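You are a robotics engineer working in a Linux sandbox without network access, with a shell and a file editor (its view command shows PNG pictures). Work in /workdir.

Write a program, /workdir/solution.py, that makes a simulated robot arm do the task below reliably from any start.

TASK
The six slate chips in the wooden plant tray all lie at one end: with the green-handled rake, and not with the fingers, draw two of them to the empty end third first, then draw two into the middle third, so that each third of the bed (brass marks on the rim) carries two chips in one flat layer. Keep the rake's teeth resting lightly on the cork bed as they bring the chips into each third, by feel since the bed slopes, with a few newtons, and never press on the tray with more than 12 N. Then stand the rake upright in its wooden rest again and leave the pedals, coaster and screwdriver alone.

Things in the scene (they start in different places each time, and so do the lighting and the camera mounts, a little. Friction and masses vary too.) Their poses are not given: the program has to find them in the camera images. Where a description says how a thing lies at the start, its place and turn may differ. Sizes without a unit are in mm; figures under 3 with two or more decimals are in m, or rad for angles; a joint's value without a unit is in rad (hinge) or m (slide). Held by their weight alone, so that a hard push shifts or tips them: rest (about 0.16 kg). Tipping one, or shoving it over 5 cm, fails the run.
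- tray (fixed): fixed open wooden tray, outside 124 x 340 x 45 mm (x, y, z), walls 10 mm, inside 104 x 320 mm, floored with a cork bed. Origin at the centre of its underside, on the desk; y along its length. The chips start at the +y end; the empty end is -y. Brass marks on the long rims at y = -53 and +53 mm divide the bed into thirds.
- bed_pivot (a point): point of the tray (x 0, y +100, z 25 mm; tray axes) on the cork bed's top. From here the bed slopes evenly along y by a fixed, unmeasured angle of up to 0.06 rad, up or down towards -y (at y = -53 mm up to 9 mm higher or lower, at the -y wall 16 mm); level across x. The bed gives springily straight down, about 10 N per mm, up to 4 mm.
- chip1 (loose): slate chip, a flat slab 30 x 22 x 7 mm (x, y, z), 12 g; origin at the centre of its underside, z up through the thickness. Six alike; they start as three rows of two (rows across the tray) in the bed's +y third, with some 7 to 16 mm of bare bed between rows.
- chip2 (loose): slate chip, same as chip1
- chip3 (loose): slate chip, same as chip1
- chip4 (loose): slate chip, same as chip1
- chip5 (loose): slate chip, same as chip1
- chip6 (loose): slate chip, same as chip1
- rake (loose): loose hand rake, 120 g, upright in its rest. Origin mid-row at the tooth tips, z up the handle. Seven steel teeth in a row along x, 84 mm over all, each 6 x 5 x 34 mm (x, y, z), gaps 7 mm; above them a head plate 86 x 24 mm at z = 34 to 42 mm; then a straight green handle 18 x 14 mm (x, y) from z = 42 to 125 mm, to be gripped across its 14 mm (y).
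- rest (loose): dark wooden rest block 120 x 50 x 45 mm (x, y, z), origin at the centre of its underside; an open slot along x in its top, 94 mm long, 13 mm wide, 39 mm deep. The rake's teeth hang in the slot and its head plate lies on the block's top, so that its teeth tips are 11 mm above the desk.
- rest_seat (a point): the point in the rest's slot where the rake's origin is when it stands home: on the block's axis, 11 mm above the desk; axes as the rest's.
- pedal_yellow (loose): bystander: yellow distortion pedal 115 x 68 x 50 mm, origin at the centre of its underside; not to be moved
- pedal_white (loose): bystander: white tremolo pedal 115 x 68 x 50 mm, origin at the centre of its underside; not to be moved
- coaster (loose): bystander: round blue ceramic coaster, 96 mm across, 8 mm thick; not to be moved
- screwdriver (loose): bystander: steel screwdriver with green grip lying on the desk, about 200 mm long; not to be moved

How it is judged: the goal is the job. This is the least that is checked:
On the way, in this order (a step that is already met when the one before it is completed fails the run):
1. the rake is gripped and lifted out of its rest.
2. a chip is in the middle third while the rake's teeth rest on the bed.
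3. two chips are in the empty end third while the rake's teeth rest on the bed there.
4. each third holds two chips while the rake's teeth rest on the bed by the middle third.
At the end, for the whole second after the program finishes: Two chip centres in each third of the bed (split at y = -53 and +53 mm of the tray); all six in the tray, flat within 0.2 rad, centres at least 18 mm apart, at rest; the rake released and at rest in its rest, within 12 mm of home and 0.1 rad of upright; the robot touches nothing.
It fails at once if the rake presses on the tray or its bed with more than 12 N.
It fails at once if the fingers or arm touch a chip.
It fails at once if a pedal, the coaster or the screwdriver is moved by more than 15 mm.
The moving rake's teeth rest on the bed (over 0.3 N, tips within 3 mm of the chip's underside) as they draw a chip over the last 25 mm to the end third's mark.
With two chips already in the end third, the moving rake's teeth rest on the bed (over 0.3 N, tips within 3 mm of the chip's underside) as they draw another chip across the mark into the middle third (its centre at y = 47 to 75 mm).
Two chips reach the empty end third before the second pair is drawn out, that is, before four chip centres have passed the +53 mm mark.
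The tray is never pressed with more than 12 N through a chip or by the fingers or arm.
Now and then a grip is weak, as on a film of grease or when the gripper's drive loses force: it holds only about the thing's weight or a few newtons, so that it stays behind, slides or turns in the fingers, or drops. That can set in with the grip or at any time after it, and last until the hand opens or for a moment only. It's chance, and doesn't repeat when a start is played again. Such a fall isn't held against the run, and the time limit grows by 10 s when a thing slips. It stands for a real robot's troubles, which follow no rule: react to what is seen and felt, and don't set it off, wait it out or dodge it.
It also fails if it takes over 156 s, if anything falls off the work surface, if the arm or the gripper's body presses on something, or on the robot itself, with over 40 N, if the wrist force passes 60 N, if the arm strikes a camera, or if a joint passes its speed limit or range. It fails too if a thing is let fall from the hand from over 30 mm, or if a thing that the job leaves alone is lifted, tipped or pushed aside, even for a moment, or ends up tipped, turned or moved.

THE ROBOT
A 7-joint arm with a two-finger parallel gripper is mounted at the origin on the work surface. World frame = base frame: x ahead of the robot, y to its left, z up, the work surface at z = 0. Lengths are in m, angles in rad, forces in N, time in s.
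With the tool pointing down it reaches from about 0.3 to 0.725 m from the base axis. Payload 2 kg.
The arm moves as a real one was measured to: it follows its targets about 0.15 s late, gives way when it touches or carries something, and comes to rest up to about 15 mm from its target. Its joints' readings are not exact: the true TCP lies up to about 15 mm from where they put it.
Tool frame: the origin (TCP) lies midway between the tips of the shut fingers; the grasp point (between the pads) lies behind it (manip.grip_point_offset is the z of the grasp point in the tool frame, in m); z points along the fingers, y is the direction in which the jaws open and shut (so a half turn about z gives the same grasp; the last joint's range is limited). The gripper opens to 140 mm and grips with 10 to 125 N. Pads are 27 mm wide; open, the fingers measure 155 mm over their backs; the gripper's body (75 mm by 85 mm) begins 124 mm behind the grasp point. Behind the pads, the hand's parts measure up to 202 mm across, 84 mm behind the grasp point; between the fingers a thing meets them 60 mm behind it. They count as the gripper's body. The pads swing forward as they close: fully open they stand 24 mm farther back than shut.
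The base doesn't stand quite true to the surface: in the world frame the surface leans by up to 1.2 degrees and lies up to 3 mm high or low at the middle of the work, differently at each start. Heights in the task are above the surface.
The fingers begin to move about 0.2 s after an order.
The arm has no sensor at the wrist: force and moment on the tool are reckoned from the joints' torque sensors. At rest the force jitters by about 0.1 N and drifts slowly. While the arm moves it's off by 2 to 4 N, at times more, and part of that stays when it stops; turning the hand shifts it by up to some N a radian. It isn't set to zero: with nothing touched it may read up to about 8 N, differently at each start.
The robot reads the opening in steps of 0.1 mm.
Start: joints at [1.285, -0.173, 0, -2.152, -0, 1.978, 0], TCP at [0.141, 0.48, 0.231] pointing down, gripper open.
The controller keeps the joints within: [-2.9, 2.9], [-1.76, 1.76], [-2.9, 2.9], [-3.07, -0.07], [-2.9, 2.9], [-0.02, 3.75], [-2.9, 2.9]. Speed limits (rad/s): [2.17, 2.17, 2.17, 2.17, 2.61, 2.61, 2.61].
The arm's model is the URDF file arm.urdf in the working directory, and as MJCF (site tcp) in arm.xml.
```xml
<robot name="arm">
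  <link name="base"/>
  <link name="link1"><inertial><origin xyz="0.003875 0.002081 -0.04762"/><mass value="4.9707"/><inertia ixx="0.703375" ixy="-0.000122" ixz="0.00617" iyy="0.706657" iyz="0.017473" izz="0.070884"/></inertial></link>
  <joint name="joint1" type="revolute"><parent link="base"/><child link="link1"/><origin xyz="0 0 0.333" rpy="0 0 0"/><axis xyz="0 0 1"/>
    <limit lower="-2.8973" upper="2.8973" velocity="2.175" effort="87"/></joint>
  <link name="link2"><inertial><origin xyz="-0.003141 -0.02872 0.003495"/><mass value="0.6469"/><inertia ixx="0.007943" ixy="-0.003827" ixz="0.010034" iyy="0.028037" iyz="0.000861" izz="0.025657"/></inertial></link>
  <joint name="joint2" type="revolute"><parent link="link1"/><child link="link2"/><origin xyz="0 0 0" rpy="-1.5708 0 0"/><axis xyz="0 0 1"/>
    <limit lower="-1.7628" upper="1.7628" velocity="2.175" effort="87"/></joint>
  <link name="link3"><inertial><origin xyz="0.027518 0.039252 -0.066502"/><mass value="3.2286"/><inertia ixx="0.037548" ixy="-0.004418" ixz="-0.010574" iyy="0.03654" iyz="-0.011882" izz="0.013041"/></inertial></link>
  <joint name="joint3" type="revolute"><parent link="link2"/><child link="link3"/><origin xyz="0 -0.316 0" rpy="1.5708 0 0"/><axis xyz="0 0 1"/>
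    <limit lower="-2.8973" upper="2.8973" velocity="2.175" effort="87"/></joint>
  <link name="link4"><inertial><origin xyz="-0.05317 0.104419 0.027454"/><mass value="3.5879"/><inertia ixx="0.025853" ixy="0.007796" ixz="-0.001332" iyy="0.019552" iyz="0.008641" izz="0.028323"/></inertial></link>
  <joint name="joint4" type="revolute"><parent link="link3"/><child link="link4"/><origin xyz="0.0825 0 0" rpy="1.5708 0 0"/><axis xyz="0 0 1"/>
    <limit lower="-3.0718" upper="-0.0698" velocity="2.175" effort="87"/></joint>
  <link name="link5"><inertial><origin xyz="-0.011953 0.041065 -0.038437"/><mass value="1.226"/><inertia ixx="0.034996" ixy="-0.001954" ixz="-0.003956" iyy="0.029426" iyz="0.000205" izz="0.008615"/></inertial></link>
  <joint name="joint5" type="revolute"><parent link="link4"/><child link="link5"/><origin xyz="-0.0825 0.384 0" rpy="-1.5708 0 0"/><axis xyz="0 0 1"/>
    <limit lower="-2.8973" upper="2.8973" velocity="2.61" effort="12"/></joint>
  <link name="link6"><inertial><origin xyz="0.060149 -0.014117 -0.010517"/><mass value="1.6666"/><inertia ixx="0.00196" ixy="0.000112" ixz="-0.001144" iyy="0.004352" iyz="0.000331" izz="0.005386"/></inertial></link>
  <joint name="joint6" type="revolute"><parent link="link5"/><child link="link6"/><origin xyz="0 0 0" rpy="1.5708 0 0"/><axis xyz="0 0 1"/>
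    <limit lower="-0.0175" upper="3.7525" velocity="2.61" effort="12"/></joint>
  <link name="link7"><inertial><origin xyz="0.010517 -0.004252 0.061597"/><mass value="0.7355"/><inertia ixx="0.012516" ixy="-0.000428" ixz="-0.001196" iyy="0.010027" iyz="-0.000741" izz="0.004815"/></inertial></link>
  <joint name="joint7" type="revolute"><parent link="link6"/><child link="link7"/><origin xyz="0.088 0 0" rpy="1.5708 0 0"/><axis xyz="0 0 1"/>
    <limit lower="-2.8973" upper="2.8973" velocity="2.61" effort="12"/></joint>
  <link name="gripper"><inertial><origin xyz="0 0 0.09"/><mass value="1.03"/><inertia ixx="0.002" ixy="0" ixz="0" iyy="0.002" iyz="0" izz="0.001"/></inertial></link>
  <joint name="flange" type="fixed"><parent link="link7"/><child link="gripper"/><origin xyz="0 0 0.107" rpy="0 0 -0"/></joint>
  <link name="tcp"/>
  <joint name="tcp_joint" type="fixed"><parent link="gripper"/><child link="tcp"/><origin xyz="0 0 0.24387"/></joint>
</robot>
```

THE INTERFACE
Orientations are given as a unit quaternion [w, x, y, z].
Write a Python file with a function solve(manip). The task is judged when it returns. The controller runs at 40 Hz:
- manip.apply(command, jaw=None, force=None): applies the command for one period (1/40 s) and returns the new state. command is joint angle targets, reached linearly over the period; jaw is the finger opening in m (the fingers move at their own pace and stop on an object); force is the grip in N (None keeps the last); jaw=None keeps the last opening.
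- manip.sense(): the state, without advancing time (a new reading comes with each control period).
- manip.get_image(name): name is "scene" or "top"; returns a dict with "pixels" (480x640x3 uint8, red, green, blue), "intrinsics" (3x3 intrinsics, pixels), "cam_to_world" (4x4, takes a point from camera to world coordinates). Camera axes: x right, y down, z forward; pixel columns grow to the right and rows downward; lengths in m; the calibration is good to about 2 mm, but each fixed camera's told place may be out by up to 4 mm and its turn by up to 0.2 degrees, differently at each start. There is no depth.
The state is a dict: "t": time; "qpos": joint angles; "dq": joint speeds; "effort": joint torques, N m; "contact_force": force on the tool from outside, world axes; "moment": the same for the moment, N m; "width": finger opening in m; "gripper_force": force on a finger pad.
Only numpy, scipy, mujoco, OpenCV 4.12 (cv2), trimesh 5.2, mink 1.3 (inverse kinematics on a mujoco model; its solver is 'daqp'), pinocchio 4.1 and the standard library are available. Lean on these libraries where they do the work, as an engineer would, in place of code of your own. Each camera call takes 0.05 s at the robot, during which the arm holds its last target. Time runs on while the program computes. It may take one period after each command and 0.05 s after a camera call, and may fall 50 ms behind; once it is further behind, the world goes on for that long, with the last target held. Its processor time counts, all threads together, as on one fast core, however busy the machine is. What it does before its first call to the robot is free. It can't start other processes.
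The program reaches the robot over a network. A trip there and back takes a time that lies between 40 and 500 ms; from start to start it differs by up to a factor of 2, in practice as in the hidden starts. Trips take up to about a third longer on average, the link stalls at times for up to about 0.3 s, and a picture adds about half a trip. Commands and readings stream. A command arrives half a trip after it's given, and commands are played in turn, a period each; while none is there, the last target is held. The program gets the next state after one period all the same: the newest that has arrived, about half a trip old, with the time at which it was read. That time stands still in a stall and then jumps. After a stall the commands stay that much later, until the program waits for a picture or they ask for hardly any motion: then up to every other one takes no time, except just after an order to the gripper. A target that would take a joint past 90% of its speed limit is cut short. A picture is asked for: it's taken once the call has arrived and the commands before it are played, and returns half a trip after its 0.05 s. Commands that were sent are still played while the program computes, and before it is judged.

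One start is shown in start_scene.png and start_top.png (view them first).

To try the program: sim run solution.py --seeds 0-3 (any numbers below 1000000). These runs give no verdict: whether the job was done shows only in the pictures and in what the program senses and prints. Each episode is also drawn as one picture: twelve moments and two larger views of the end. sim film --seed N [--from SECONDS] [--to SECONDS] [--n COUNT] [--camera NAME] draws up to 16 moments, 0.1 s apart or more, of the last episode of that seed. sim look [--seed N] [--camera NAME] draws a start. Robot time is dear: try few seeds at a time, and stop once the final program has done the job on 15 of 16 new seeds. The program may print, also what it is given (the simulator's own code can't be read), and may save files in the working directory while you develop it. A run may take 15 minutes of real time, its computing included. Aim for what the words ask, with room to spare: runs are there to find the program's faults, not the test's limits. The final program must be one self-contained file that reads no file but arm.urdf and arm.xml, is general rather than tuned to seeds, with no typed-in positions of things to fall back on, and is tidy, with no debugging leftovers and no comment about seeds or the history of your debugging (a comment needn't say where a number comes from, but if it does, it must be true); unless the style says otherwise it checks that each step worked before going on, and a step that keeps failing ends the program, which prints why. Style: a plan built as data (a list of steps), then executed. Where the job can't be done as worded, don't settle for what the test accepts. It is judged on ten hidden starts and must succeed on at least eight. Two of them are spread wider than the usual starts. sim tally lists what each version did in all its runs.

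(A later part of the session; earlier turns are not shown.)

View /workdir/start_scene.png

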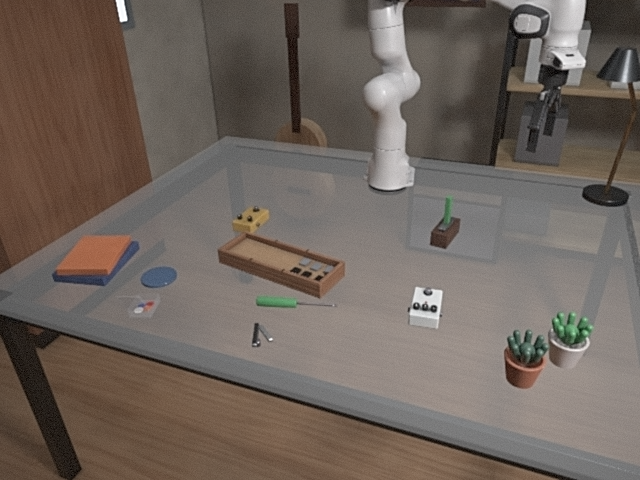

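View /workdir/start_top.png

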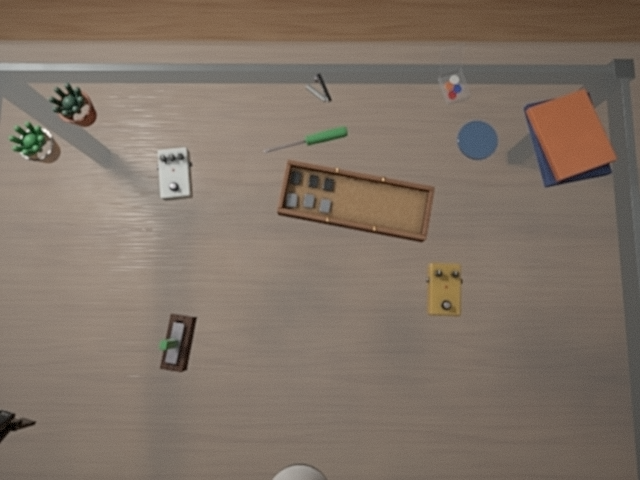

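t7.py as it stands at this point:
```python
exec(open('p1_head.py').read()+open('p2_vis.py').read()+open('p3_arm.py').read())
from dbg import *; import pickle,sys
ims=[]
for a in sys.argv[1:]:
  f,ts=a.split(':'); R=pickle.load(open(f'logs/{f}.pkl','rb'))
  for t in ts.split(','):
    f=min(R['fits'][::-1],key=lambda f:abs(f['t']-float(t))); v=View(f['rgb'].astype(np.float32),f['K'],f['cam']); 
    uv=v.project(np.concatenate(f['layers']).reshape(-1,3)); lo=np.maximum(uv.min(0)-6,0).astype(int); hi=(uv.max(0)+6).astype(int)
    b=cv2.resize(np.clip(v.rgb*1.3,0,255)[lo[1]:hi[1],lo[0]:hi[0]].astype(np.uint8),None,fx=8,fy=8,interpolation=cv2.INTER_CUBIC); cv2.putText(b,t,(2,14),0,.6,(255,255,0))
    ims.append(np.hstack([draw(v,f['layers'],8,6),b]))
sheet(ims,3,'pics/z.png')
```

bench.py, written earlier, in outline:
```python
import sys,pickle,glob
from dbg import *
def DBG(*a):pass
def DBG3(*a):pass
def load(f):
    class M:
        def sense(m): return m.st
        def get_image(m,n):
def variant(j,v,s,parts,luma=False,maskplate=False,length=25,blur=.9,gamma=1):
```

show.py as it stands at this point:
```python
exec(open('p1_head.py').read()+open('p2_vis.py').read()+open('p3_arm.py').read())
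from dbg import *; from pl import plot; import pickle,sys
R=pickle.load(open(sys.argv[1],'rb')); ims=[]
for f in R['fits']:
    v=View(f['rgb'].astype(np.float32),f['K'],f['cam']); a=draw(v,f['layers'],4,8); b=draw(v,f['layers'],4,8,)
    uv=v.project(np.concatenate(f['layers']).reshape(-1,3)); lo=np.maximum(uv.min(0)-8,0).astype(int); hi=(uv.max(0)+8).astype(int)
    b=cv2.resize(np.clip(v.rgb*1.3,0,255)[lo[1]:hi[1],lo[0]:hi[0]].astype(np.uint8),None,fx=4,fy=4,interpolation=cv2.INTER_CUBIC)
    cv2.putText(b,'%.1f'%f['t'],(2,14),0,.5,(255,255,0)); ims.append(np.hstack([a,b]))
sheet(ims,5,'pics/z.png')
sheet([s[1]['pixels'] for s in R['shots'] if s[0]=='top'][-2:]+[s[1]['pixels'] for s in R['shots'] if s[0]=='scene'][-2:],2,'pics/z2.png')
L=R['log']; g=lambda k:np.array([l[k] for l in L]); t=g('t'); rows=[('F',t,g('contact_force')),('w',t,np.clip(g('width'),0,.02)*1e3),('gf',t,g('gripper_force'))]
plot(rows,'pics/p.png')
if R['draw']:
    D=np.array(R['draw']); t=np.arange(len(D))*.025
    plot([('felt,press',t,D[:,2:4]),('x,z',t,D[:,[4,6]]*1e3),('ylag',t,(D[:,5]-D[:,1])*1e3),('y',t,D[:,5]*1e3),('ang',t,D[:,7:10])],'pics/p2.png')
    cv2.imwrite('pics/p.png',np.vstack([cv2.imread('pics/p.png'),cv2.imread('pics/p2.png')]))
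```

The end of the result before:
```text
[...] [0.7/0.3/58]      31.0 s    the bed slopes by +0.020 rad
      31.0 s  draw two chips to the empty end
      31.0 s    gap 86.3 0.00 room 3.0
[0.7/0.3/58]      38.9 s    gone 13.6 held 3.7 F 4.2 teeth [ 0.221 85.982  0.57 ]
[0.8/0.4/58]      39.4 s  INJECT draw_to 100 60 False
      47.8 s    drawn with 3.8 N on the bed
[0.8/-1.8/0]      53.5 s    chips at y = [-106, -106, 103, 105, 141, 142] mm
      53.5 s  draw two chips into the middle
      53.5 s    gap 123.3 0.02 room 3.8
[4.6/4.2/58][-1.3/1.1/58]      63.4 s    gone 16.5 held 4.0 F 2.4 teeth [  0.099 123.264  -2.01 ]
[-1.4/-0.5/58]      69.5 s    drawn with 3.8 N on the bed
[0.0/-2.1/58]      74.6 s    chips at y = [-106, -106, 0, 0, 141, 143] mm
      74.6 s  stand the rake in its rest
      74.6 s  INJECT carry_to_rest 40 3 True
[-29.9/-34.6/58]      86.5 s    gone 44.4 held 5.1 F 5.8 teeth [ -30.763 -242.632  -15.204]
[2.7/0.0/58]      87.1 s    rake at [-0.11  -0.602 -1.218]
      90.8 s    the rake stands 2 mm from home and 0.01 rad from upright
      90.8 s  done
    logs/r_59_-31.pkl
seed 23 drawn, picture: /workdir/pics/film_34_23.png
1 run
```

```bash
cd /workdir; python t7.py r_60_27:17.9,21.7,28.9,33,51,57.3,61,85.3,121; cat > t10.py <<'E'
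from bench import *
R=pickle.load(open('logs/r_60_27.pkl','rb')); J=R['job']; r=[s for s in R['shots'] if s[0]=='top'][-1][1]; top=View(r['pixels'].astype('f'),r['intrinsics'],r['cam_to_world']); bed=bed_frame(J['tray'],0)
g=place(bed,grid(np.arange(-.07,.07,MM),np.arange(-.2,.2,MM),.007)); a=top.sample(top.rgb,g).astype(np.uint8); sl=top.sample(slateness(top,bed)[1],g); b=np.repeat(np.clip(sl*120+60,0,255).astype(np.uint8)[...,None],3,2)
print(cv2.blur(sl,(19,25))[[45,95]][:,[94,303,323,343]])
sheet([cv2.resize(x,None,fx=3,fy=3) for x in (a,b)],1,'pics/z2.png')
E
python t10.py
```

View /workdir/pics/z.png

View /workdir/pics/z2.png

```text
[[-0.0074  0.987   0.9915  0.9326]
 [-0.0304  0.8144  0.8085  0.7418]]
```

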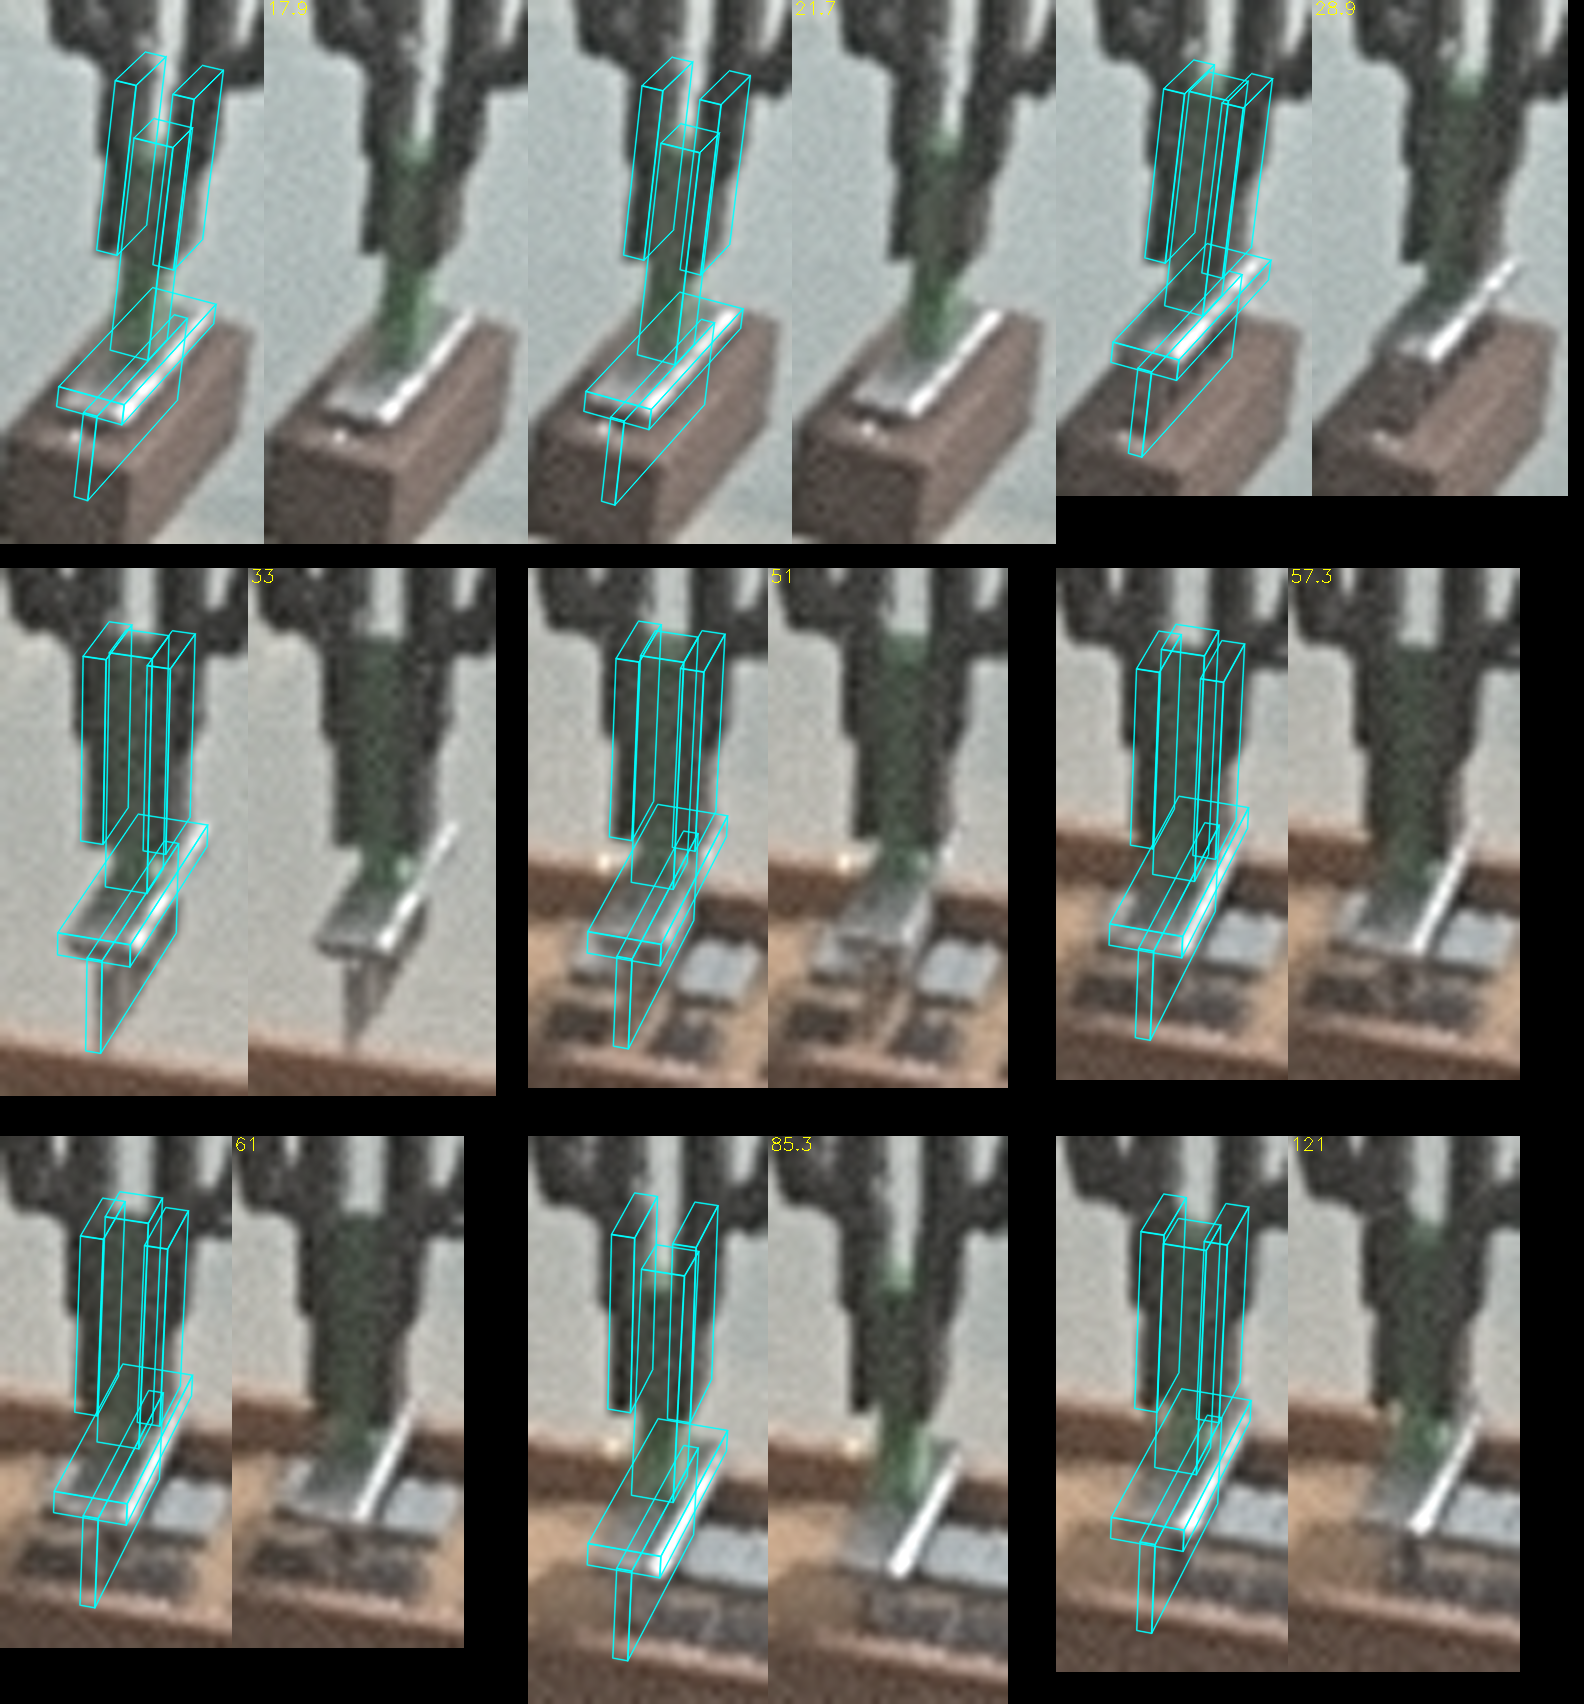

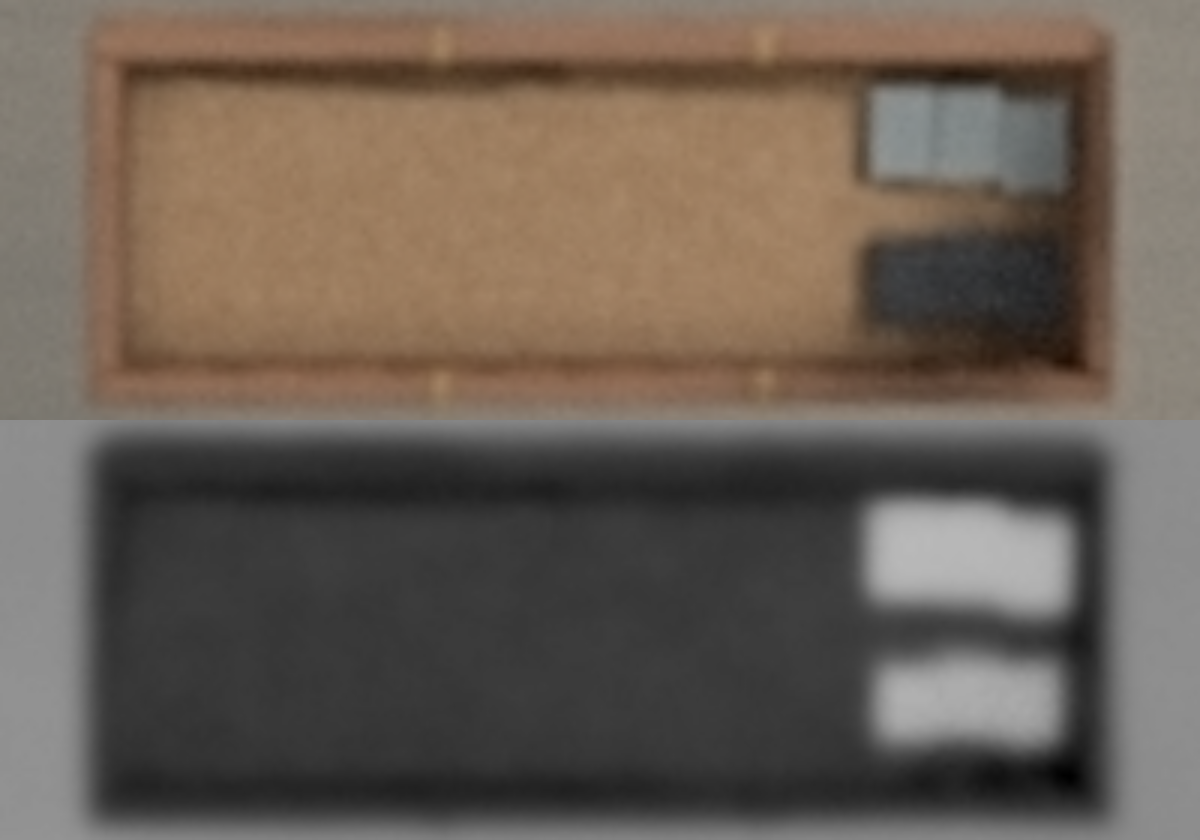

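```bash
cd /workdir; cat > b3.py <<'E'
from bench import *
from multiprocessing import Pool
np.set_printoptions(precision=1,linewidth=220)
def one(a):
    f,t0,t1=a; R=pickle.load(open(f'logs/{f}.pkl','rb')); shots=list(R['shots'])
    class M:
        st=shots[0][2]
        def sense(m): return m.st
        def get_image(m,n):
            k,r,m.st=shots.pop(0); return r
    j=Job(M()); j.look_around(); Fs=[F for F in R['fits'] if .012<F['state']['width']<.015 and t0<F['t']<t1 and F['name']=='scene']; s0=Fs[0]['x'][SLIDE]; res={}
    for F in Fs:
        v=View(F['rgb'].astype('f'),F['K'],F['cam']); j.arm.state=F['state']; x0=F['x'].copy(); x0[SLIDE]=s0; j.x=x0
        if j.rake()[2,3]<.05 and abs(j.teeth()[0])+abs(j.teeth()[1])>.19: continue
        idx=[7,8,SLIDE]; E=np.eye(14)[idx]
        def sc(d,length=65):
            x=x0+d@E; near,far=pad_model(j.hand(x),.0132,v.eye,length); h,p,t=rake_model(j.rake(x)); return [(v,[near,h,far,p,t])]
        r,g,b=cv2.split(v.rgb); G=np.clip(g-np.maximum(r,b),0,None); Gr=G/(cv2.GaussianBlur(v.brightness(),(0,0),1.9)+20)
        wall=[box(facing_ahead(j.tray),(52,-170,0),(62,170,45))]
        for name in ('cur','handle','noteeth','handle+G','handle+Gr','Gr+pads'):
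            o=[]
            for st in (-.004,.004):
                d=np.array([0,0,st])
                for sm in (1.5,0):
                    l=sc(d,25)[0][1]; foc=[l[k] for k in {'cur':(0,2,3,4),'noteeth':(0,1,2,3),'Gr+pads':(0,2)}.get(name,range(5))]
                    P=[Patch(*sc(d)[0],backdrop=j.backdrop['bare'].rgb,focus=foc,hidden=wall,smooth=sm)]; S=sc
                    if 'G' in name:
                        P.append(Patch(*sc(d)[0],image=Gr if 'Gr' in name else G,focus=l[1:2],blur=1.9,smooth=sm)); S=lambda d:sc(d)*2
                    d,_=fit(P,S,np.zeros(3),spread(.001,.001,.02),d,rounds=4)
                o.append(d[2]*1e3)
            res.setdefault(name,[]).append(o)
    return res
runs=[('r_54_23',20,200),('r_56_41',17,200),('r_52_23',18,200),('r_56_29',17,200),('r_63_32',18,200),('r_61_-23',20,200),('r_60_-33',20,200),('r_60_27',30,62),('r_57_26',36,200),('r_59_-31',17,41)]
with Pool(4) as p: r=p.map(one,runs)
for n in r[0]:
    a=np.concatenate([x[n] for x in r]); print(f'{n:10s} rms {np.sqrt((a**2).mean()):.2f} worst per run',np.array([np.abs(x[n]).max() for x in r]),'mean',np.array([np.mean(x[n]) for x in r]))
E
time OMP_NUM_THREADS=1 python b3.py
```

```text
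cur        rms 1.34 worst per run [1.3 1.5 2.4 4.2 4.8 3.1 2.3 6.2 4.4 0.7] mean [ 0.5  0.  -0.2 -0.5 -0.3  0.6 -0.4  1.8  0.3  0.1]
handle     rms 2.34 worst per run [1.5 7.9 2.3 4.1 8.  5.  2.6 8.1 7.8 2.1] mean [ 0.8  0.2 -0.1 -0.6  1.8  1.2  0.3  3.2  1.3  1. ]
noteeth    rms 2.45 worst per run [2.5 7.7 2.4 4.1 8.3 6.6 3.7 8.1 8.1 1.7] mean [ 0.7  0.1 -0.2 -0.7  1.8  1.3  0.4  3.3  1.2  0.7]
handle+G   rms 1.83 worst per run [1.7 6.9 3.3 3.5 3.  5.1 2.5 8.1 4.1 2. ] mean [ 0.4 -0.4 -0.6 -1.5  0.3  1.6  0.1  2.6  1.6  0.7]
handle+Gr  rms 2.29 worst per run [1.4 2.5 3.  3.6 6.8 5.3 3.3 8.1 6.  2.5] mean [ 0.7 -0.5 -0.2 -1.   2.2  2.   0.4  2.8  2.5  1. ]
Gr+pads    rms 2.39 worst per run [4.6 3.1 2.4 3.6 4.  4.5 2.7 7.1 4.4 1.9] mean [-1.8 -1.3 -1.1 -2.5  2.5  1.1  0.3 -1.2  2.6 -1.1]

real	0m14.194s
user	0m48.014s
sys	0m0.493s
```

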